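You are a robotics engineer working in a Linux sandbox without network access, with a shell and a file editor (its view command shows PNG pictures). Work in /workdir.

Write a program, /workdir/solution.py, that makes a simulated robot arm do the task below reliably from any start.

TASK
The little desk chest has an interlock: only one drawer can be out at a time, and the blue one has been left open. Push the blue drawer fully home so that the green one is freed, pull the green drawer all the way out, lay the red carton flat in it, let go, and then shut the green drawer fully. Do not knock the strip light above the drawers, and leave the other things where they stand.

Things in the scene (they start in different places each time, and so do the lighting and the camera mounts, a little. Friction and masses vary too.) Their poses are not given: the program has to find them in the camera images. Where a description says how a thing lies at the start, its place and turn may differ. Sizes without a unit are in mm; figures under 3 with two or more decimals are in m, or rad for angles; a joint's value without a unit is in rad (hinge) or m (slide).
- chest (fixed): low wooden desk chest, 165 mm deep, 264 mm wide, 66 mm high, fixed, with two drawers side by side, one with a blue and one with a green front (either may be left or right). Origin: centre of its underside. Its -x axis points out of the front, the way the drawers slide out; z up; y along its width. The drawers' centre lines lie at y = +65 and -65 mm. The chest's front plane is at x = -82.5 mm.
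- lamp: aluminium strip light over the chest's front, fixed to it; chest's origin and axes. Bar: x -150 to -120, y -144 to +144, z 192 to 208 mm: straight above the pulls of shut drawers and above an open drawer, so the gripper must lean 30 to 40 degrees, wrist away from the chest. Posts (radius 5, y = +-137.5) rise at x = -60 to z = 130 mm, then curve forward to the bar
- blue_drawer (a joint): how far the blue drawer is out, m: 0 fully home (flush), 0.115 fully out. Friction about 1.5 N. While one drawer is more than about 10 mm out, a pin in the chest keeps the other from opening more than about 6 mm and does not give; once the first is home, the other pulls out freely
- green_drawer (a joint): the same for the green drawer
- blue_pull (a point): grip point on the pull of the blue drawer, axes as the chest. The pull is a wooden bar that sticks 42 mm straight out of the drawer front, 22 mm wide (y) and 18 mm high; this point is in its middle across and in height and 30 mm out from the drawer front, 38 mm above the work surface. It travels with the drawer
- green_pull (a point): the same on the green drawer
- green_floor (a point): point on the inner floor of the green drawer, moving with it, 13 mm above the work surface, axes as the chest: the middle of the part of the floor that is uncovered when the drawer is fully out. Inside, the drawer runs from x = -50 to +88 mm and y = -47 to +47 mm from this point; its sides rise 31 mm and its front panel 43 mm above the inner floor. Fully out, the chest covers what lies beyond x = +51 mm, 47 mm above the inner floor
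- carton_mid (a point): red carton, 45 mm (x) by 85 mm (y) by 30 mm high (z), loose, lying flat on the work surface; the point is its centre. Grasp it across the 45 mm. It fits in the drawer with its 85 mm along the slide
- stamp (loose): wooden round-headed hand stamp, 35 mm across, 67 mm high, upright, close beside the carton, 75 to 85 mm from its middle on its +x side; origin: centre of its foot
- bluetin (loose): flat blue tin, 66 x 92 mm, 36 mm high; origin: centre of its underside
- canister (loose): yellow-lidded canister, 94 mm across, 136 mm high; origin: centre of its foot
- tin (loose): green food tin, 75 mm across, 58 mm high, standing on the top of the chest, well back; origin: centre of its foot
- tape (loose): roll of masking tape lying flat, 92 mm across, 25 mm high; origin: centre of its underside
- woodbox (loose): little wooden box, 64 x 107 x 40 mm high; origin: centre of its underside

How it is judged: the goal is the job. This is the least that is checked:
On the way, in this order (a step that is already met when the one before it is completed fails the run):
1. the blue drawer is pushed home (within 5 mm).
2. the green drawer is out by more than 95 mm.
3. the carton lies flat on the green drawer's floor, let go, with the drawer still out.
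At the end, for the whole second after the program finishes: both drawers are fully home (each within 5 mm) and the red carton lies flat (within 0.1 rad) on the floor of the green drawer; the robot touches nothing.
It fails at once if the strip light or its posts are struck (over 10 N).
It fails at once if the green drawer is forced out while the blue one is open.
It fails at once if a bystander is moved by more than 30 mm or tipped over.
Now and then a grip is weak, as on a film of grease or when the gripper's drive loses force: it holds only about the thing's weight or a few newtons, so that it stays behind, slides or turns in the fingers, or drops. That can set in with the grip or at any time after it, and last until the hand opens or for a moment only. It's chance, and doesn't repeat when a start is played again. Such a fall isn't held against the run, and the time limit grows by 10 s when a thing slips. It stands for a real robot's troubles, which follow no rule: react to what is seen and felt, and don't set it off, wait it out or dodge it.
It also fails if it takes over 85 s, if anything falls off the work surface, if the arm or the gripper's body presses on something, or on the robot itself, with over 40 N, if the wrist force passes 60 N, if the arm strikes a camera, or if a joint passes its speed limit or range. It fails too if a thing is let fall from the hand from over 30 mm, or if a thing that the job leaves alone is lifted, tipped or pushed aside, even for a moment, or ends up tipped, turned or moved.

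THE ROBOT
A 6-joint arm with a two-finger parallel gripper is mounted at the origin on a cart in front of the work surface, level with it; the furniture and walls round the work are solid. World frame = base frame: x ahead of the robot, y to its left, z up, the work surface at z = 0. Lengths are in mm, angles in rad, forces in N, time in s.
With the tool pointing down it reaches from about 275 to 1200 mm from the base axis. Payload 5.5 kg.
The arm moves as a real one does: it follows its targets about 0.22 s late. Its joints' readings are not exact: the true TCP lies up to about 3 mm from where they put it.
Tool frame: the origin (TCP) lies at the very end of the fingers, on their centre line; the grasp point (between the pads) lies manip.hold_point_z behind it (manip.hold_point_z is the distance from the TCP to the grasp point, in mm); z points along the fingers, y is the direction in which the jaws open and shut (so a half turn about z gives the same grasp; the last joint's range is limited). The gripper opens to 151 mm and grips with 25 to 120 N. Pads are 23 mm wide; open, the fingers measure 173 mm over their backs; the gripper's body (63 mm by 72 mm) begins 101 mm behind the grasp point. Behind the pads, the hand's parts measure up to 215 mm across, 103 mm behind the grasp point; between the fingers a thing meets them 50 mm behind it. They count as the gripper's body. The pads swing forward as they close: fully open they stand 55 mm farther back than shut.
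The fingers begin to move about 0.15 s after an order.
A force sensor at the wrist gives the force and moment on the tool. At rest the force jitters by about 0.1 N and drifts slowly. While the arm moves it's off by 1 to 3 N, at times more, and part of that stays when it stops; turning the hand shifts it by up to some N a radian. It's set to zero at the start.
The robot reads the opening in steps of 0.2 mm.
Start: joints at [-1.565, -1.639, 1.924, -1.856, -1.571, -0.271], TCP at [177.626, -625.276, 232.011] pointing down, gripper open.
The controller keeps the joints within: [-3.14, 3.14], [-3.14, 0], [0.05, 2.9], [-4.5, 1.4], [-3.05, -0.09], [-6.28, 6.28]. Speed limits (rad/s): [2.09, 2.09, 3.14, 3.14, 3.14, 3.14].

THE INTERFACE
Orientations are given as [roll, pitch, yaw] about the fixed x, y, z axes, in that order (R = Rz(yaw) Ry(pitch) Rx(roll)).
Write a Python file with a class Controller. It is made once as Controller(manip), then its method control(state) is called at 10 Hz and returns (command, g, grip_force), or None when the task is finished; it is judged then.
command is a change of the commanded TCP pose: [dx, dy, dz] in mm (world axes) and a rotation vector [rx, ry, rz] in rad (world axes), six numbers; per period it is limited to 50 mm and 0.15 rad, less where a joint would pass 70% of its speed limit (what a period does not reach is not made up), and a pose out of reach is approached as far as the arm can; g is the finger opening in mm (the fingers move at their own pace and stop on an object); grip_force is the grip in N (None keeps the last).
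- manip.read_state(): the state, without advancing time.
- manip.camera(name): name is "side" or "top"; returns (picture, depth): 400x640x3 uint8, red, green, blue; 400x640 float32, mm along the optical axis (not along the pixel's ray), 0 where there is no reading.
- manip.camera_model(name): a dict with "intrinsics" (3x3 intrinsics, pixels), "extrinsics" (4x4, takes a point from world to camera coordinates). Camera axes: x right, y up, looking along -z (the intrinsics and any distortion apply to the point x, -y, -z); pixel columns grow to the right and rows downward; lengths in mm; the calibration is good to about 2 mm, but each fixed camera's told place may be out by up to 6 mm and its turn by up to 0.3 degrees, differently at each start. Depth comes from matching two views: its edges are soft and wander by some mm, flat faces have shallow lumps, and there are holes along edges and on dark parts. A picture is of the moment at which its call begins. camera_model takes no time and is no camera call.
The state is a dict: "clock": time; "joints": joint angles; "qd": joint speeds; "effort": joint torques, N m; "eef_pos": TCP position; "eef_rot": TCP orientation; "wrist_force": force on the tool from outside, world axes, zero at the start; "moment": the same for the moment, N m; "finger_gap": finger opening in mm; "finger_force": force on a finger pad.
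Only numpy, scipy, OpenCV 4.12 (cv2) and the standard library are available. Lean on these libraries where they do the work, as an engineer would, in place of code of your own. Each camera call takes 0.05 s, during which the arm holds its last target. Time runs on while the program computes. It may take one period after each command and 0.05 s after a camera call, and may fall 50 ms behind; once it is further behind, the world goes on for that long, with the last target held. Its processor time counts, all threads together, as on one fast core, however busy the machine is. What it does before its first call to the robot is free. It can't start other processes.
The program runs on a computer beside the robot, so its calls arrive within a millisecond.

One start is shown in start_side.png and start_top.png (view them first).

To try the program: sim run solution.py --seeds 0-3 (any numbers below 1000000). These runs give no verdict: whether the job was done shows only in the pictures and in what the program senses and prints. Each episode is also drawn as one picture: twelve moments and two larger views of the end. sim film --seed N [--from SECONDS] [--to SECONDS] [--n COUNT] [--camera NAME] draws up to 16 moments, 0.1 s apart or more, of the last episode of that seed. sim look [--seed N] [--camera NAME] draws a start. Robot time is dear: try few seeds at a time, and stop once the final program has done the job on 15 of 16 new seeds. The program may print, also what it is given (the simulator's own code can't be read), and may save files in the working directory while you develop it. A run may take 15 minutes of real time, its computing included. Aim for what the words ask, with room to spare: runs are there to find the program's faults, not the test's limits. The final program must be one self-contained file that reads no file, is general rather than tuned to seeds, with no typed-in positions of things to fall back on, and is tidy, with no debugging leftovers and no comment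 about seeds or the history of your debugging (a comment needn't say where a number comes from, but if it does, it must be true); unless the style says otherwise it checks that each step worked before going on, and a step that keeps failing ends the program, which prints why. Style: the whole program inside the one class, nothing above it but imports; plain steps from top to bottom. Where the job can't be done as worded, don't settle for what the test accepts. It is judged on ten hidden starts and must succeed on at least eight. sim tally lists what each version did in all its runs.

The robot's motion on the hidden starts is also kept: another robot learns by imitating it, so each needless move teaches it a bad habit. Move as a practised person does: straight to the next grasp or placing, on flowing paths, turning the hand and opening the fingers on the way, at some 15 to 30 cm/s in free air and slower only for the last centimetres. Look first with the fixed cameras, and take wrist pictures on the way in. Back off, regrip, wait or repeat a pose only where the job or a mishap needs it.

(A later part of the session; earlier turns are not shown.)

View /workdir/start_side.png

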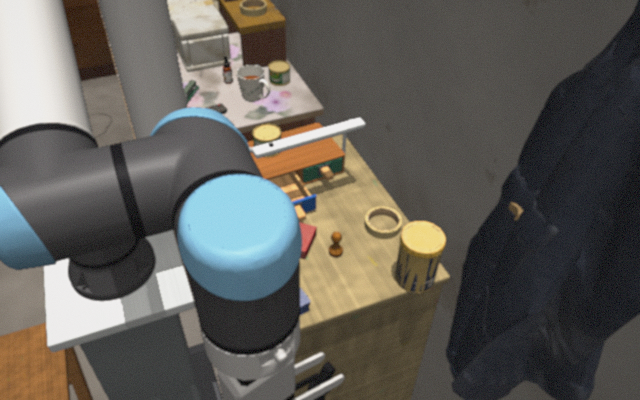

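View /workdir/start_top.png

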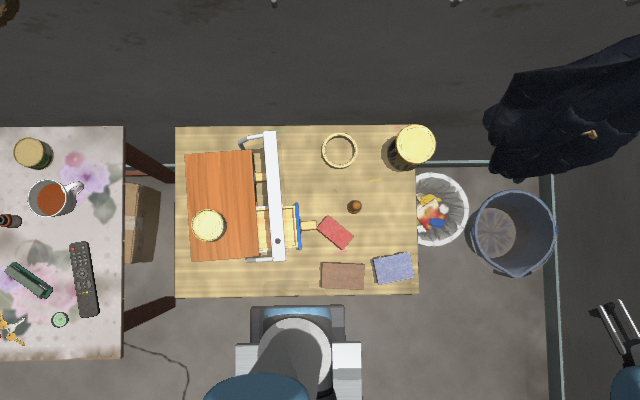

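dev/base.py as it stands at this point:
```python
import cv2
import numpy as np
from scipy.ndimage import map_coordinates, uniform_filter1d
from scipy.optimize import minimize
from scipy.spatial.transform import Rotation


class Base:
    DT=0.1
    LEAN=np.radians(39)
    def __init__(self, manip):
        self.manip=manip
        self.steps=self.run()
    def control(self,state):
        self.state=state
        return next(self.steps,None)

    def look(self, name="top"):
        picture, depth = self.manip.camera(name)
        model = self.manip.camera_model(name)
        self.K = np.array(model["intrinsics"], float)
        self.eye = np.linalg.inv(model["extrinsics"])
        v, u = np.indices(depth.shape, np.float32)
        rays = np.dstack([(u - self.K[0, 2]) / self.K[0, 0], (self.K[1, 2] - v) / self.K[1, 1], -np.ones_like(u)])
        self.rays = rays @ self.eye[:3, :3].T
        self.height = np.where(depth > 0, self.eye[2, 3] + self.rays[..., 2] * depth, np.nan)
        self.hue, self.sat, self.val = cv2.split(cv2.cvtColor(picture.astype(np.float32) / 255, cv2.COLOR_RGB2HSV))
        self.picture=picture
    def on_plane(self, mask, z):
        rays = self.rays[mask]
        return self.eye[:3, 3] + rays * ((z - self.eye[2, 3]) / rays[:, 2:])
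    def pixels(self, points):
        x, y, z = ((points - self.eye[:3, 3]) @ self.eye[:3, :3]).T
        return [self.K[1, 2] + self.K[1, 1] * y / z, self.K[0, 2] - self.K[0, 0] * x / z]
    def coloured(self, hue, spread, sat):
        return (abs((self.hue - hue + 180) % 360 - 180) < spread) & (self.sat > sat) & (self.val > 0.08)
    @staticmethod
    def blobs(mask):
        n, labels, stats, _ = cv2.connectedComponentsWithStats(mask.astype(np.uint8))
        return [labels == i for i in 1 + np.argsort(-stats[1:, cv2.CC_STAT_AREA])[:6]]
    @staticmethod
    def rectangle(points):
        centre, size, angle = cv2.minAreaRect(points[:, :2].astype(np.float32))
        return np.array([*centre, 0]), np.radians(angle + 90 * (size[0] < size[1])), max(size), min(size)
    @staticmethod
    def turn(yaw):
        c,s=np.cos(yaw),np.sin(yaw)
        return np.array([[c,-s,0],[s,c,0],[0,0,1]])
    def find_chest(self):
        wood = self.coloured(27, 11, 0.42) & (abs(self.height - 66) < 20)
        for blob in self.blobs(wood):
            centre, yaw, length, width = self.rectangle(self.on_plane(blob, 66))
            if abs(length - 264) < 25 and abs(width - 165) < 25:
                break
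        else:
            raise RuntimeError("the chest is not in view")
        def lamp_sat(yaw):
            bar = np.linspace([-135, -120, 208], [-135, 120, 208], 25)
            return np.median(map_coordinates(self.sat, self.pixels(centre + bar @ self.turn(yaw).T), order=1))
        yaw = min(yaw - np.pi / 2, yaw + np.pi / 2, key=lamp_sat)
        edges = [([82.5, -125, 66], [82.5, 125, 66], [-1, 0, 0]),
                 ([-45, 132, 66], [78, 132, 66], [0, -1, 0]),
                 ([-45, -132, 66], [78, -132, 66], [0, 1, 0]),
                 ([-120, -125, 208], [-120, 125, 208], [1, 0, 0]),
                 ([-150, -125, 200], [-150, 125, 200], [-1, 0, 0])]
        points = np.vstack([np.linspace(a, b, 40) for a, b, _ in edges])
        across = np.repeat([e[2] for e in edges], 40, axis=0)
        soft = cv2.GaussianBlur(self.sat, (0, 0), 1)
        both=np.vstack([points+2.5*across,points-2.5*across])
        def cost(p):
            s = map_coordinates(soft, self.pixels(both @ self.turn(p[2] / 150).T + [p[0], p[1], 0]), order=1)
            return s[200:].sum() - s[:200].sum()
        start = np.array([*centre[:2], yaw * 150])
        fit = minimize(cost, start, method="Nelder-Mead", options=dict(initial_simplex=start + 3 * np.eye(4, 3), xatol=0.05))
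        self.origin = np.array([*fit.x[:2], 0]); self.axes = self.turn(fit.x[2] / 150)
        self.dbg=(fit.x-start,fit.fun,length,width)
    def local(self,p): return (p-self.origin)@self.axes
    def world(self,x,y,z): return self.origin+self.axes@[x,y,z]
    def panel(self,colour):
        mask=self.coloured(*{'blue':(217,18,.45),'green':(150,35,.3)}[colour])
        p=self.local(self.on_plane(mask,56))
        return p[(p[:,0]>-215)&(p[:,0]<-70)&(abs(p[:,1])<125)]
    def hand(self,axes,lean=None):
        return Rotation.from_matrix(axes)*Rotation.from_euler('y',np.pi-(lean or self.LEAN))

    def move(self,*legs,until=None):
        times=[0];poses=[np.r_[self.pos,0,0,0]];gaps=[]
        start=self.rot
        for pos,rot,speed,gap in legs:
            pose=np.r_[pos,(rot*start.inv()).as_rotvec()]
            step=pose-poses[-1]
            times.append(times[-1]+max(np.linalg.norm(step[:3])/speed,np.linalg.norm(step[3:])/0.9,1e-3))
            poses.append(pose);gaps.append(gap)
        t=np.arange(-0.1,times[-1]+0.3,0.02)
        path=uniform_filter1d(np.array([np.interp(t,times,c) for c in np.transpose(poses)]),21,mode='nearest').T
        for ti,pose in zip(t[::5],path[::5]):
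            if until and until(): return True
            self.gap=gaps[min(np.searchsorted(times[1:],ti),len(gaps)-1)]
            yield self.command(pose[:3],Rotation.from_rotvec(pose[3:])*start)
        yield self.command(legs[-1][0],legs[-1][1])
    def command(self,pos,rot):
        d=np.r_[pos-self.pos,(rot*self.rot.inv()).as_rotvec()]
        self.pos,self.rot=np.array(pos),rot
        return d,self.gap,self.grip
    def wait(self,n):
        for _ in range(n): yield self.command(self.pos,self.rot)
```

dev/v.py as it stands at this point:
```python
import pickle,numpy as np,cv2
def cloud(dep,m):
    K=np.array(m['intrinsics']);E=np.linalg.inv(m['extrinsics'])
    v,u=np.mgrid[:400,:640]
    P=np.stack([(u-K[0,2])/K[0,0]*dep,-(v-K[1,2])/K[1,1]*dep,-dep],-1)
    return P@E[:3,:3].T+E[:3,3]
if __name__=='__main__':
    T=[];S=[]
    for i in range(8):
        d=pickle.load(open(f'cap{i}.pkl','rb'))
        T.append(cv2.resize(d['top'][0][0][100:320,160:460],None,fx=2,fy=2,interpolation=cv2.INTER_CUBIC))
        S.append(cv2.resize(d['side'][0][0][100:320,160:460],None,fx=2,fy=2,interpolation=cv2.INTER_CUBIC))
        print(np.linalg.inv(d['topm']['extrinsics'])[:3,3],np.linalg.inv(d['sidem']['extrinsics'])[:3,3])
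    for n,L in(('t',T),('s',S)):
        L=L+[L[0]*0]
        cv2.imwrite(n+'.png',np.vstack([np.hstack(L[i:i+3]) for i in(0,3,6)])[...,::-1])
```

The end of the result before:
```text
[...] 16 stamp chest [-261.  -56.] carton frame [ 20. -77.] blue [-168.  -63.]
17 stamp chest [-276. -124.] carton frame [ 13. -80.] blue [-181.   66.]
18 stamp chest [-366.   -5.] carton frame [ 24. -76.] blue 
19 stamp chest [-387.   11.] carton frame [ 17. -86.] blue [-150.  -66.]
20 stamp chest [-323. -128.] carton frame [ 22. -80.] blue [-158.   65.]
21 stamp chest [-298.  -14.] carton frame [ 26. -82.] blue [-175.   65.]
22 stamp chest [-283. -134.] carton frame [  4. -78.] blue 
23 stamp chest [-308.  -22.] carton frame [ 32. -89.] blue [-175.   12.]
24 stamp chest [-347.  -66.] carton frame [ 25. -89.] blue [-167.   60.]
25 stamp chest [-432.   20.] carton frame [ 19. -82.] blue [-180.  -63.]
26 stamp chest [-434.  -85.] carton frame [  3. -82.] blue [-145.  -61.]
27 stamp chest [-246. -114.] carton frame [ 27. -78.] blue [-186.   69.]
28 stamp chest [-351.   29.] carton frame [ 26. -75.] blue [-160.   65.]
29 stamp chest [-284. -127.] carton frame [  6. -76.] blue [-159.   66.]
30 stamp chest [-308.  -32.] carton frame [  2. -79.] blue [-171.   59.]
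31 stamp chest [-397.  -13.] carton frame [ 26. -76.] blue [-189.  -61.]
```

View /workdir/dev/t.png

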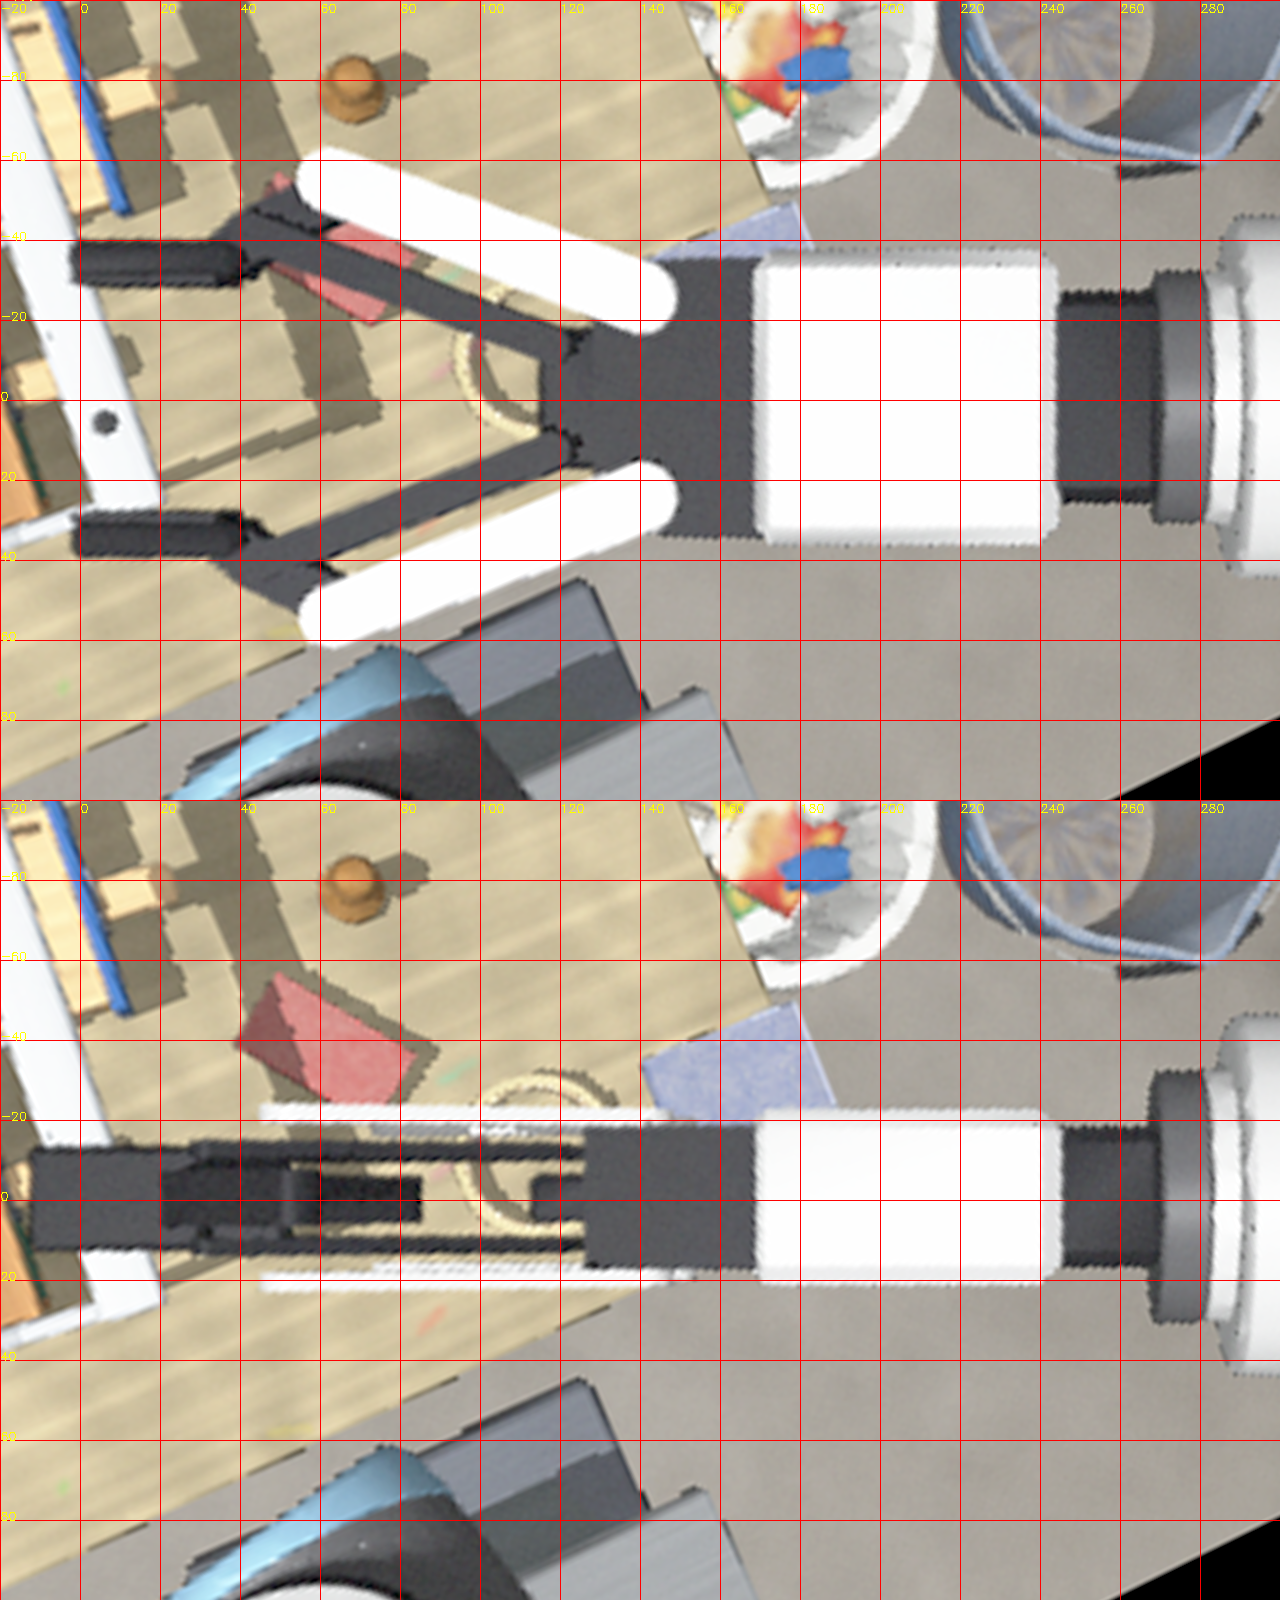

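```bash
cd /workdir; cat > solution.py <<'E'
import itertools
from collections import deque

import cv2
import numpy as np
from scipy.ndimage import map_coordinates
from scipy.optimize import minimize
from scipy.spatial.transform import Rotation


class Controller:
    """Shuts the blue drawer, opens the green one, lays the carton in it and shuts it.

    Everything is worked out in the chest's frame, in mm and rad. A hand pose is (x, y, z, heading,
    lean): the TCP, the direction the fingers point in seen from above, and their angle from the
    vertical. The steps are generators that yield one command per control period.
    """

    PERIOD = 0.1
    FAST, BRISK, CREEP = 260, 140, 10       # mm/s: free air, close to things, feeling for a contact
    TURN_RATE = 1.0                         # rad/s
    LEAN = np.radians(39)                   # keeps the hand clear of the strip light
    GRIP = 25                               # N
    STIFFNESS = 10                          # N/mm, of the hand against the chest
    TRIES = 4

    FRONT, TRAVEL = -82.5, 115              # the chest's front plane; a drawer's stroke
    FLOOR, PANEL_TOP = 13, 56               # heights of a drawer's inner floor and of its front panel
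    BED = -132.5                            # x of the carton's middle in the open drawer
    PULL_Z, CARTON_Z, CARRY_Z = 36, 12, 94  # TCP heights: at a pull, at the carton, travelling
    PULL_GAP, CARTON_GAP = 40, 58           # finger openings around a pull and around the carton
    TIP_LEAD = 6                            # TCP ahead of the carton's middle when it is held
    HUES = {"blue": (222, 24), "green": (150, 35), "red": (0, 14), "wood": (27, 11)}

    def __init__(self, manip):
        self.manip = manip
        self.steps = self.run()

    def control(self, state):
        self.state = state
        try:
            return next(self.steps, None)
        except RuntimeError as reason:
            print("Stopped:", reason)
            return None

    # ------------------------------------------------------------------ the job

    def run(self):
        self.survey()
        yield from self.shut_blue()
        if self.carton_in_the_way():
            yield from self.set_carton_aside()
        yield from self.open_green()
        yield from self.load_carton()
        yield from self.shut_green()
        print("Done: the carton is in the green drawer and both drawers are home.")

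    def survey(self):
        """Finds the chest, the open drawer, the carton and the bystanders before the arm moves."""
        self.origin, self.axes, self.level = np.zeros(3), np.eye(3), 0.0
        self.look()
        self.level = np.median(self.height[abs(self.height) < 15])
        self.find_chest()
        self.look()
        self.find_open_side()
        self.blue_out = self.extension("blue")[1]
        if not self.find_carton():
            raise RuntimeError("the red carton is not in view")
        self.find_bystanders()

        self.sent = self.state["eef_pos"], Rotation.from_euler("xyz", self.state["eef_rot"])
        jaws = self.sent[1].apply([0, 1, 0]) @ self.axes
        self.pose = np.r_[self.tcp(), np.arctan2(-jaws[0], jaws[1]), 0]
        self.recent = deque([self.in_world(self.pose)] * 4, maxlen=4)
        self.gap = self.state["finger_gap"]

    def shut_blue(self):
        y, x = self.side["blue"], self.FRONT - self.blue_out - 18
        lean = self.roomy_lean([x, y, self.PULL_Z, 0], self.PULL_GAP, self.bystanders, (39, 30))
        self.gap = self.PULL_GAP
        yield from self.move([x - 45, y, self.CARRY_Z + 25, 0, lean], self.FAST)
        yield from self.move([x - 15, y, self.CARRY_Z - 15, 0, lean], self.BRISK)
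        for _ in range(self.TRIES):
            if self.register_hand():
                break
            yield from self.settle()
        else:
            raise RuntimeError("the fingertips cannot be made out in the top picture")
        yield from self.move([x, y, self.PULL_Z, 0, lean], 100)
        yield from self.push_home("blue")

    def set_carton_aside(self):
        for _ in range(self.TRIES):
            if (yield from self.transfer(self.free_spot(), 0, self.carton_lean())):
                return
            yield from self.recover_carton()
            if not self.carton_in_the_way():
                return
        raise RuntimeError("the carton could not be moved out of the green drawer's way")

    def open_green(self, nearest=0, farthest=0):
        """Pulls the green drawer, now out by between the two distances, to its end stop."""
        y, z, end = self.side["green"], self.PULL_Z, self.FRONT - self.TRAVEL - 22
        lean = self.roomy_lean([end, y, z, 0], self.PULL_GAP, self.bystanders)
        for _ in range(self.TRIES):
            out = (nearest + farthest) / 2
            x, lean_here = self.FRONT - out - 22, np.interp(out, [0, self.TRAVEL], [self.LEAN, lean])
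            entry = self.FRONT - farthest - 68
            if self.pose[2] > self.PANEL_TOP:
                yield from self.move([entry - 15, y, self.CARRY_Z - 10, 0, lean_here], self.FAST)
            self.gap = self.PULL_GAP
            yield from self.move([entry, y, z + 12, 0, lean_here], self.BRISK)
            yield from self.move([x, y, z, 0, lean_here], 90)
            yield from self.settle(5)
            rest = self.force()
            if (yield from self.grasp(22)):
                self.origin = self.origin + self.axes[:, 1] * (self.force() - rest)[1] / self.STIFFNESS
                yield from self.hold(1)
                yield from self.move([end + 7, y, z, 0, lean], self.BRISK, lambda: not self.holds(22))
                if self.holds(22):
                    yield from self.move([end - 5, y, z, 0, lean], self.CREEP,
                                         lambda: self.felt(rest, 0, 6) or not self.holds(22))
            yield from self.release(self.PULL_GAP)
            self.look()
            nearest, farthest = self.extension("green")
            if nearest > self.TRAVEL - 3:
                self.find_carton()
                yield from self.rise(back=10)
                return
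            print("The green drawer is not fully out; taking hold of its pull again.")
        raise RuntimeError("the green drawer does not come fully out")

    def load_carton(self):
        y = self.side["green"]
        lean = self.roomy_lean([self.FRONT - self.TRAVEL - 22, y, self.PULL_Z, 0], self.PULL_GAP, self.bystanders)
        for _ in range(self.TRIES):
            if self.carton_lean() < self.LEAN:
                yield from self.set_carton_aside()
            if (yield from self.transfer([self.BED, y, 0], self.FLOOR, self.LEAN)):
                self.gap = self.PULL_GAP
                yield from self.move([self.FRONT - self.TRAVEL - 30, y, self.CARRY_Z - 15, 0, lean], 200)
                yield from self.move([self.FRONT - self.TRAVEL - 22, y, self.PULL_Z, 0, lean], 120)
                self.look()
                if self.carton_in_drawer():
                    return
            yield from self.recover_carton()
            nearest, farthest = self.extension("green")
            if self.carton_in_drawer():
                x = self.FRONT - farthest - 22
                self.gap = self.PULL_GAP
                yield from self.move([x - 15, y, self.CARRY_Z, 0, lean], self.FAST)
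                yield from self.move([x, y, self.PULL_Z, 0, lean], 120)
                return
            if nearest < self.TRAVEL - 3:
                if self.carton_in_the_way():
                    yield from self.set_carton_aside()
                yield from self.open_green(nearest, farthest)
        raise RuntimeError("the carton could not be laid in the green drawer")

    def shut_green(self):
        yield from self.push_home("green")
        yield from self.rise(back=30)
        yield from self.settle(5)
        self.look()
        if self.red_points().size or any(self.panel(colour).size for colour in self.side):
            raise RuntimeError("the last picture shows the carton or a drawer still outside the chest")

    # ------------------------------------------------------------------ shared actions

    def push_home(self, colour):
        """Pushes a drawer's front with the fingertips, one each side of its pull, and backs off."""
        y, z = self.side[colour], self.PULL_Z
        home = self.FRONT - 12 * np.cos(self.LEAN) + self.setback(self.PULL_GAP) * np.sin(self.LEAN)
        rest = self.force()
        touched = yield from self.move([home - 8, y, z, 0, self.LEAN], 120, lambda: self.felt(rest, 0, -15))
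        if not touched:
            touched = yield from self.move([home + 7, y, z, 0, self.LEAN], self.CREEP, lambda: self.felt(rest, 0, -6))
        miss = self.tcp()[0] - home
        yield from self.move([home + miss - 62, y, z + 12, 0, self.LEAN], self.BRISK)
        if not touched or abs(miss) > 5:
            raise RuntimeError(f"the {colour} drawer's stop was not felt where it should be ({miss:+.0f} mm)")
        self.origin = self.origin + self.axes[:, 0] * miss

    def transfer(self, spot, floor, lean):
        """Picks the carton up and lays it at spot (x, y, heading). False if it is lost on the way."""
        def above(pose):
            return [*pose[:2], self.CARRY_Z, *pose[3:]]

        def lost():
            return not self.holds(45)

        pick, place = self.carton_grasp(self.carton, 0, lean), self.carton_grasp(spot, floor, lean)
        if self.pose[2] < self.PANEL_TOP:
            yield from self.rise(back=20)
        self.gap = self.CARTON_GAP
        yield from self.move(above(pick), self.FAST)
        rest = self.force()
        if (yield from self.move(pick, 120, lambda: self.felt(rest, 2, 10))):
            return False
        yield from self.settle(4)
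        if not (yield from self.grasp(45)):
            return False
        if (yield from self.move(above(pick), 170, lost)) or (yield from self.move(above(place), 200, lost)):
            return False
        rest = self.force()
        if not (yield from self.move(place + [0, 0, 6, 0, 0], 100, lambda: lost() or self.felt(rest, 2, 8))):
            yield from self.move(place - [0, 0, 3, 0, 0], self.CREEP, lambda: lost() or self.felt(rest, 2, 4))
        if lost():
            return False
        if self.tcp()[2] > place[2] + 25:
            yield from self.move(above(place), self.BRISK)
            yield from self.move(above(pick), 200)
            yield from self.move([*pick[:2], self.CARRY_Z - 25, *pick[3:]], self.BRISK)
            yield from self.move(pick, 25, lambda: lost() or self.felt(rest, 2, 4))
            yield from self.release(self.CARTON_GAP)
            return False
        yield from self.release(self.CARTON_GAP)
        self.carton = np.array(spot, float)
        yield from self.rise()
        return True

    def recover_carton(self):
        """Draws the hand back until the camera shows where the carton has ended up."""
        print("The carton is not where it should be; looking for it.")
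        self.gap = self.CARTON_GAP
        yield from self.rise()
        for height in (120, 170, 200):
            x, y = self.pose[:2]
            yield from self.move([min(x - 100, -250), np.clip(y, -40, 65), height, 0, self.LEAN], self.FAST)
            yield from self.settle(15)
            self.look()
            if self.carton_in_drawer() or self.find_carton():
                return
        raise RuntimeError("the carton is not to be seen lying flat")

    def rise(self, back=0):
        x, y, z, heading, lean = self.pose
        yield from self.move([x - back, y, max(z, self.CARRY_Z - 5), heading, lean], 170)

    def grasp(self, width):
        self.gap = width - 14
        for _ in range(10):
            yield from self.hold(1)
            if self.state["finger_force"] > 0.6 * self.GRIP or self.state["finger_gap"] < width - 8:
                break
        return self.holds(width)

    def release(self, gap):
        self.gap = gap
        for _ in range(10):
            yield from self.hold(1)
            if self.state["finger_gap"] > gap - 10:
                break

    def holds(self, width):
        return abs(self.state["finger_gap"] - width) < 4

    # ------------------------------------------------------------------ motion

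    def move(self, goal, speed, until=None):
        """Leads the target to goal without stopping there. True if until() cut the move short."""
        start, goal = self.pose, np.array(goal, float)
        time = max(np.linalg.norm((goal - start)[:3]) / speed, np.linalg.norm((goal - start)[3:]) / self.TURN_RATE)
        for pose in np.linspace(start, goal, max(round(time / self.PERIOD), 1) + 1)[1:]:
            if until and until():
                self.pose = np.r_[self.tcp(), self.pose[3:]]
                self.recent.extend(np.r_[self.state["eef_pos"], old[3:]] for old in list(self.recent))
                return True
            self.pose = pose
            yield self.command()
        return False

    def hold(self, periods):
        for _ in range(periods):
            yield self.command()

    def settle(self, within=2):
        for _ in range(15):
            if np.linalg.norm(self.tcp() - self.pose[:3]) < within:
                return
            yield self.command()
        raise RuntimeError("the arm does not reach its target")

    def command(self):
        """Sends the mean of the latest targets, which rounds off corners and changes of speed."""
        self.recent.append(self.in_world(self.pose))
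        mean = np.mean(self.recent, axis=0)
        position, rotation = mean[:3], self.hand(*mean[3:])
        change = np.r_[position - self.sent[0], (rotation * self.sent[1].inv()).as_rotvec()]
        self.sent = position, rotation
        return change, self.gap, self.GRIP

    def in_world(self, pose):
        yaw = np.arctan2(self.axes[1, 0], self.axes[0, 0])
        return np.r_[self.origin + self.axes @ pose[:3], pose[3] + yaw, pose[4]]

    def tcp(self):
        return (self.state["eef_pos"] - self.origin) @ self.axes

    def force(self):
        return self.state["wrist_force"] @ self.axes

    def felt(self, rest, axis, newtons):
        return (self.force() - rest)[axis] / newtons > 1

    @staticmethod
    def hand(heading, lean):
        return Rotation.from_euler("yz", [np.pi - lean, heading])

    @staticmethod
    def turn(yaw):
        return Rotation.from_euler("z", yaw).as_matrix()

    @staticmethod
    def setback(gap):
        """How far the fingertips, which swing on 80 mm links, stand behind the TCP."""
        return 80 - np.sqrt(80 ** 2 - (gap / 2) ** 2)

    # ------------------------------------------------------------------ room for the hand and the carton

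    def carton_grasp(self, spot, floor, lean):
        x, y, heading = spot
        lead = self.TIP_LEAD * lean / self.LEAN
        return np.array([x + lead * np.cos(heading), y + lead * np.sin(heading), floor + self.CARTON_Z, heading, lean])

    def hand_room(self, pose, gap, points):
        """Least distance from the points to the fingers, links, body and wrist, taken as boxes."""
        p = self.hand(*pose[3:]).apply(points - pose[:3], inverse=True)
        boxes = [(12, gap / 2 + 11, 0, 55), (22, gap / 2 + 32, 52, 150), (32, 37, 119, 280), (50, 50, 280, 460)]
        return min(self.box_room(p + [0, 0, (near + far) / 2], [x, y, (far - near) / 2]) for x, y, near, far in boxes)

    def carton_room(self, spot, points):
        return self.box_room((points - [*spot[:2], 15]) @ self.turn(spot[2]), [42.5, 22.5, 15])

    @staticmethod
    def box_room(points, half_size):
        return (abs(points) - half_size).max(axis=1).min()

    def roomy_lean(self, place, gap, points, degrees=(39, 30, 20, 10)):
        """The first of the leans that leaves room around the hand, or else the one that leaves most."""
        return max(np.radians(degrees), key=lambda lean: min(self.hand_room(np.r_[place, lean], gap, points), 8))

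    def green_sweep(self):
        """Points filling the green drawer and its pull when they are fully out."""
        y, front = self.side["green"], self.FRONT - self.TRAVEL
        return np.vstack([self.block([front, y - 60, 10], [self.FRONT, y + 60, self.PANEL_TOP]),
                          self.block([front - 42, y - 11, 29], [front, y + 11, 47])])

    @staticmethod
    def block(low, high):
        ticks = [np.linspace(a, b, int((b - a) / 12) + 2) for a, b in zip(low, high)]
        return np.array(list(itertools.product(*ticks)))

    def carton_in_the_way(self):
        sweep = self.green_sweep()
        at_pull = np.array([self.FRONT - self.TRAVEL - 22, self.side["green"], self.PULL_Z, 0, self.LEAN])
        carton = self.block([-42.5, -22.5, 0], [42.5, 22.5, 30]) @ self.turn(self.carton[2]).T + [*self.carton[:2], 0]
        return min(self.carton_room(self.carton, sweep), self.hand_room(at_pull, self.PULL_GAP, carton),
                   self.hand_room(self.carton_grasp(self.carton, 0, self.LEAN), self.CARTON_GAP, sweep)) < 4

    def carton_lean(self):
        """The usual lean, unless the carton lies so that only a more upright hand can get at it."""
        fixed = np.vstack([self.block([-150, -144, 192], [-120, 144, 208]), self.bystanders[self.bystanders[:, 2] > 90]])
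        for lean in np.radians([39, 25, 10, 0]):
            pose = self.carton_grasp(self.carton, 0, lean)
            wrist = self.origin + self.axes @ (pose[:3] + self.hand(*pose[3:]).apply([0, 0, -400]))
            lifted = pose + [0, 0, self.CARRY_Z - self.CARTON_Z, 0, 0]
            if np.hypot(*wrist[:2]) > 300 and min(self.hand_room(p, self.CARTON_GAP, fixed) for p in (pose, lifted)) > 8:
                return lean
        raise RuntimeError("the carton lies where the hand cannot get at it")

    def free_spot(self):
        """The nearest place, square to the chest and clear of the green drawer, to put the carton."""
        y = self.side["blue"]
        points = np.vstack([self.bystanders, self.green_sweep(), self.block([-124.5, y - 11, 29], [self.FRONT, y + 11, 47])])
        spots = self.block([-400, -150, 0], [-175, 150, 0])[::2]
        best, most = None, 3
        for spot in spots[np.argsort(np.linalg.norm(spots[:, :2] - self.carton[:2], axis=1))]:
            room = self.carton_room(spot, points)
            if room > most:
                room = min(room, self.hand_room(self.carton_grasp(spot, 0, self.LEAN), self.CARTON_GAP, points))
            if room > most:
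                best, most = spot, room
            if most > 14:
                break
        if best is None:
            raise RuntimeError("there is no free place to set the carton aside")
        return best

    # ------------------------------------------------------------------ seeing

    def look(self):
        """Takes a top picture. Places come from colour edges at known heights, as depth is rough."""
        self.seen = self.manip.read_state()
        self.picture, depth = self.manip.camera("top")
        model = self.manip.camera_model("top")
        self.lens = np.array(model["intrinsics"])
        if not hasattr(self, "eye"):
            mount = np.linalg.inv(model["extrinsics"])
            self.eye, self.eye_axes = mount[:3, 3], mount[:3, :3]
        v, u = np.indices(depth.shape)
        self.rays = np.dstack([(u - self.lens[0, 2]) / self.lens[0, 0], (self.lens[1, 2] - v) / self.lens[1, 1],
                               -np.ones(depth.shape)]) @ self.eye_axes.T
        self.height = np.where(depth > 0, self.eye[2] + self.rays[..., 2] * depth, np.nan)
        self.hue, self.sat, self.val = cv2.split(cv2.cvtColor(np.float32(self.picture) / 255, cv2.COLOR_RGB2HSV))

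    def coloured(self, colour, saturation=0.33):
        hue, spread = self.HUES[colour]
        return (abs((self.hue - hue + 180) % 360 - 180) < spread) & (self.sat > saturation) & (self.val > 0.1)

    def at_height(self, rays, z):
        return self.eye + rays * ((z - self.eye[2]) / rays[..., 2])[..., None]

    def sample(self, image, points):
        x, y, z = np.moveaxis((points - self.eye) @ self.eye_axes, -1, 0)
        pixels = [self.lens[1, 2] + self.lens[1, 1] * y / z, self.lens[0, 2] - self.lens[0, 0] * x / z]
        return map_coordinates(image, pixels, order=1)

    def rectangles(self, mask, z):
        """Centre, direction, length and width of the mask's largest patches, taken to lie at height z."""
        _, labels, stats, _ = cv2.connectedComponentsWithStats(np.uint8(mask))
        for label in 1 + np.argsort(-stats[1:, cv2.CC_STAT_AREA])[:5]:
            points = self.at_height(self.rays[labels == label], z)
            centre, size, angle = cv2.minAreaRect(np.float32(points[:, :2]))
            yield np.array([*centre, 0]), np.radians(angle + 90 * (size[0] < size[1])), max(size), min(size)

    def find_chest(self):
        """Fits the edges of the chest's top and of the strip light, and moves the camera into that frame."""
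        self.eye = self.eye - [0, 0, self.level]
        for centre, yaw, length, width in self.rectangles(self.coloured("wood", 0.42) & (abs(self.height - 66) < 25), 66):
            if abs(length - 264) < 25 and abs(width - 165) < 25:
                break
        else:
            raise RuntimeError("the chest is not in view")
        bar = np.linspace([-135, -120, 208], [-135, 120, 208], 25)
        yaw = min(yaw - np.pi / 2, yaw + np.pi / 2,
                  key=lambda a: np.median(self.sample(self.sat, centre + bar @ self.turn(a).T)))

        # Each edge: its two ends, and the direction in which the colour gets more saturated.
        edges = [([82.5, -125, 66], [82.5, 125, 66], [-1, 0, 0]),
                 ([-45, 132, 66], [78, 132, 66], [0, -1, 0]),
                 ([-45, -132, 66], [78, -132, 66], [0, 1, 0]),
                 ([-120, -125, 208], [-120, 125, 208], [1, 0, 0]),
                 ([-150, -125, 200], [-150, 125, 200], [-1, 0, 0])]
        probes = np.array([np.vstack([np.linspace(a, b, 40) + step * np.array(across) for a, b, across in edges])
                           for step in (-2.5, 2.5)])
        soft = cv2.GaussianBlur(self.sat, (0, 0), 1)

        def misfit(p):
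            pale, rich = self.sample(soft, probes @ self.turn(p[2] / 150).T + [p[0], p[1], 0])
            return np.sum(pale - rich)

        guess = np.array([*centre[:2], yaw * 150])
        x, y, arc = minimize(misfit, guess, method="Nelder-Mead",
                             options={"initial_simplex": guess + 3 * np.eye(4, 3), "xatol": 0.05}).x
        self.origin, self.axes = np.array([x, y, 0]), self.turn(arc / 150)
        self.eye, self.eye_axes = (self.eye - self.origin) @ self.axes, self.axes.T @ self.eye_axes

    def panel(self, colour):
        """Points on the top edge of a drawer's front, if that is out of the chest and in view."""
        p = self.at_height(self.rays[self.coloured(colour)], self.PANEL_TOP)
        p = p[(p[:, 0] > self.FRONT - self.TRAVEL - 6) & (p[:, 0] < self.FRONT - 6) & (abs(p[:, 1]) < 125)]
        return p if len(p) > 25 else p[:0]

    def find_open_side(self):
        panel = self.panel("blue")
        if panel.size:
            y = 65 * np.sign(np.median(panel[:, 1]))
        else:                               # the front is under the strip light, but its pull sticks out
            heights = np.nan_to_num(self.height).clip(0, 47)
            y = max(65, -65, key=lambda y: self.sample(heights, self.block([-180, y - 8, 47], [-150, y + 8, 47])).mean())
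        self.side = {"blue": y, "green": -y}

    def extension(self, colour):
        """The least and the most a drawer may be out; they differ when the strip light hides its front."""
        panel = self.panel(colour)
        if panel.size:
            out = self.FRONT - np.percentile(panel[:, 0], 5) + 0.5
            return out, out
        edges = np.array([[-120, self.side[colour], 208], [-150, self.side[colour], 200]])
        nearest, farthest = self.FRONT - self.at_height(edges - self.eye, self.PANEL_TOP)[:, 0]
        return nearest + 4, farthest + 4

    def find_carton(self):
        """Updates the carton's place if it is seen whole and flat on the work surface."""
        for centre, heading, length, width in self.rectangles(self.coloured("red"), 22):
            top = self.sample(np.nan_to_num(self.height), self.block([-8, -8, 30], [8, 8, 30]) + centre)
            if abs(length - 85) < 6 and abs(width - 46) < 6 and abs(np.median(top) - 30) < 12:
                # Of the two ways to point along it, the one with the wrist away from the chest.
                self.carton = np.array([*centre[:2], (heading + 1.9) % np.pi - 1.9])
                return True
        return False

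    def red_points(self):
        """Points on the carton's top, taken to be at the height it has in the drawer."""
        red = cv2.morphologyEx(np.uint8(self.coloured("red")), cv2.MORPH_OPEN, np.ones((3, 3))) > 0
        p = self.at_height(self.rays[red], self.FLOOR + 30)
        return p[(p[:, 0] > -260) & (p[:, 0] < self.FRONT) & (abs(p[:, 1] - self.side["green"]) < 100)]

    def carton_in_drawer(self):
        p = self.red_points()
        if len(p) < 40:
            return False
        inner_front = self.FRONT - self.extension("green")[1] + 14
        return p[:, 0].min() > inner_front - 3 and abs(p[:, 1] - self.side["green"]).max() < 50 and np.ptp(p[:, 1]) > 38

    def find_bystanders(self):
        """Points filling all that stands in front of the chest but the carton, and marking the table's edge."""
        known = np.isfinite(self.height)
        height = cv2.GaussianBlur(np.where(known, self.height, 0), (0, 0), 1.2)
        share = cv2.GaussianBlur(np.float64(known), (0, 0), 1.2)
        height = (height / share.clip(0.01))[::2, ::2]
        taken = (share[::2, ::2] > 0.5) & ((height > 9) | (height < -30))
        p = self.at_height(self.rays[::2, ::2][taken], height[taken].clip(15))
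        p = p[(p[:, 0] > -520) & (p[:, 0] < -165) & (abs(p[:, 1]) < 300) & (p[:, 2] < 450)]
        x, y = p[:, 0] - self.FRONT + self.blue_out, abs(p[:, 1] - self.side["blue"])
        drawer = ((x > -12) & (y < 72)) | ((x > -52) & (y < 22))
        carton = (abs((p - [*self.carton[:2], 0]) @ self.turn(self.carton[2]))[:, :2] < [53, 33]).all(axis=1)
        p = p[~drawer & ~carton]
        self.bystanders = np.vstack([p, p[(p[:, 2] > 35) & (p[:, 2] < 150)] * [1, 1, 0.4]])

    def register_hand(self):
        """Matches the dark fingertips in a top picture, which takes out the camera's mounting error."""
        self.look()
        tcp = (self.seen["eef_pos"] - self.origin) @ self.axes
        tool = self.axes.T @ Rotation.from_euler("xyz", self.seen["eef_rot"]).as_matrix()
        gap, cell, size, search = self.seen["finger_gap"], 0.5, 100, 36

        def outline(length):
            image = np.zeros((2 * size + 1,) * 2, np.uint8)
            for side in (1, -1):
                tip = -self.setback(gap)
                corners = np.array(list(itertools.product([-12, 12], [side * gap / 2, side * (gap / 2 + 11)], [tip, tip - length])))
                flat = self.at_height(tcp + corners @ tool.T - self.eye, tcp[2]) - tcp
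                cv2.fillConvexPoly(image, cv2.convexHull(np.int32(np.round(flat[:, :2] / cell + size))), 1)
            return image

        inside = outline(8)
        around = cv2.dilate(inside, np.ones((17, 17))) & (1 - outline(40))
        template = np.float32(inside / inside.sum() - around / around.sum())
        x, y = np.meshgrid(*[np.arange(-size - search, size + search + 1) * cell] * 2)
        view = self.sample(np.float32(self.picture[..., 0]), tcp + np.dstack([x, y, 0 * x])).clip(0, 100)
        contrast, _, found, _ = cv2.minMaxLoc(cv2.matchTemplate(view, template, cv2.TM_CCORR))
        if contrast > -25 or abs(np.array(found) - search).max() == search:
            return False
        self.origin = self.origin - self.axes[:, :2] @ (np.array(found) - search) * cell
        return True
E
cd dev; cat > off.py <<'E'
import sys;sys.path.insert(0,'..')
from solution import *
import pickle,time
class M:
    def __init__(s,i): s.d=pickle.load(open(f'cap{i}.pkl','rb'))
    def camera(s,n): return s.d[n][0]
    def camera_model(s,n): return s.d[n+'m']
    def read_state(s): return s.d['st']
T=[]
for i in range(32):
    c=Controller(M(i));c.state=c.manip.read_state();t=time.time();c.survey();t1=time.time()
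    way=c.carton_in_the_way();t2=time.time();sp=c.free_spot() if way else None;t3=time.time()
    g=c.side['green']
    pg=np.array([-219.5,g,36,0,c.LEAN]);pb=np.array([-82.5-c.blue_out-18,-g,36,0,c.LEAN]);pc=c.carton_grasp(c.carton,0,c.LEAN)
    print(i,-g,np.round(c.extension('blue')),'carton',c.carton.round(2),'lean',np.degrees([c.carton_lean(),c.roomy_lean(pg[:4],40,c.bystanders)]).round(),'room',np.round([c.hand_room(p,gp,c.bystanders) for p,gp in((pb,40),(pg,40),(pc,58))]),sp,len(c.bystanders),np.round([t1-t,t2-t1,t3-t2,],3))
    X,Y=np.meshgrid(np.arange(-500,-40,1.5),np.arange(260,-260,-1.5))
    im=np.dstack([c.sample(c.picture[...,k],np.dstack([X,Y,0*X+25])) for k in(2,1,0)]).copy()
    px=lambda p:np.int32(np.c_[(p[:,0]+500)/1.5,(260-p[:,1])/1.5])
    for p in px(c.bystanders): cv2.circle(im,tuple(map(int,p)),0,(255,0,255))
    for s,col in((c.carton,(0,255,255)),(sp,(255,0,0))):
        if s is not None: cv2.polylines(im,[px(np.array([[42,22,0],[-42,22,0],[-42,-22,0],[42,-22,0]])@c.turn(s[2]).T+[*s[:2],0])],True,col)
    for p in px(c.green_sweep()): cv2.circle(im,tuple(map(int,p)),1,(0,155,0))
    cv2.putText(im,str(i),(5,15),0,.5,(255,255,255));T.append(im)
T+=[T[0]*0]*4
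cv2.imwrite('t.png',np.vstack([np.hstack(T[i:i+6]) for i in range(0,36,6)]))
E
python3 off.py
```

View /workdir/dev/t.png

```text
0 -65.0 [72. 72.] carton [-325.37   82.2    -0.64] lean [39. 39.] room [10. 10.  1.] None 5470 [0.225 0.005 0.   ]
1 -65.0 [89. 89.] carton [-259.41   40.52   -0.84] lean [39. 39.] room [10. 26. 26.] [-305.26315789   34.61538462    0.        ] 5902 [0.201 0.003 0.059]
2 -65.0 [93. 93.] carton [-381.45   34.6    -1.  ] lean [39. 39.] room [19. 10. -6.] None 6075 [0.177 0.002 0.   ]
3 -65 [32. 66.] carton [-335.42  -25.06   -0.45] lean [39. 39.] room [24. 41. -0.] None 6482 [0.145 0.002 0.   ]
4 -65.0 [102. 102.] carton [-300.39   50.02   -0.64] lean [39. 39.] room [32. 26. 17.] None 5346 [0.225 0.002 0.   ]
5 -65.0 [104. 104.] carton [-2.6198e+02 -1.1798e+02 -2.5000e-01] lean [39. 39.] room [59. 60. 15.] None 6249 [0.129 0.002 0.   ]
6 65.0 [65. 65.] carton [-3.2637e+02 -4.2200e+00 -1.9000e-01] lean [39. 39.] room [81. 29. 22.] None 5612 [0.183 0.002 0.   ]
Traceback (most recent call last):
  File "/workdir/dev/off.py", line 12, in <module>
    way=c.carton_in_the_way();t2=time.time();sp=c.free_spot() if way else None;t3=time.time()
                                                ~~~~~~~~~~~^^
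  File "/workdir/dev/../solution.py", line 388, in free_spot
    raise RuntimeError("there is no free place to set the carton aside")
RuntimeError: there is no free place to set the carton aside
```

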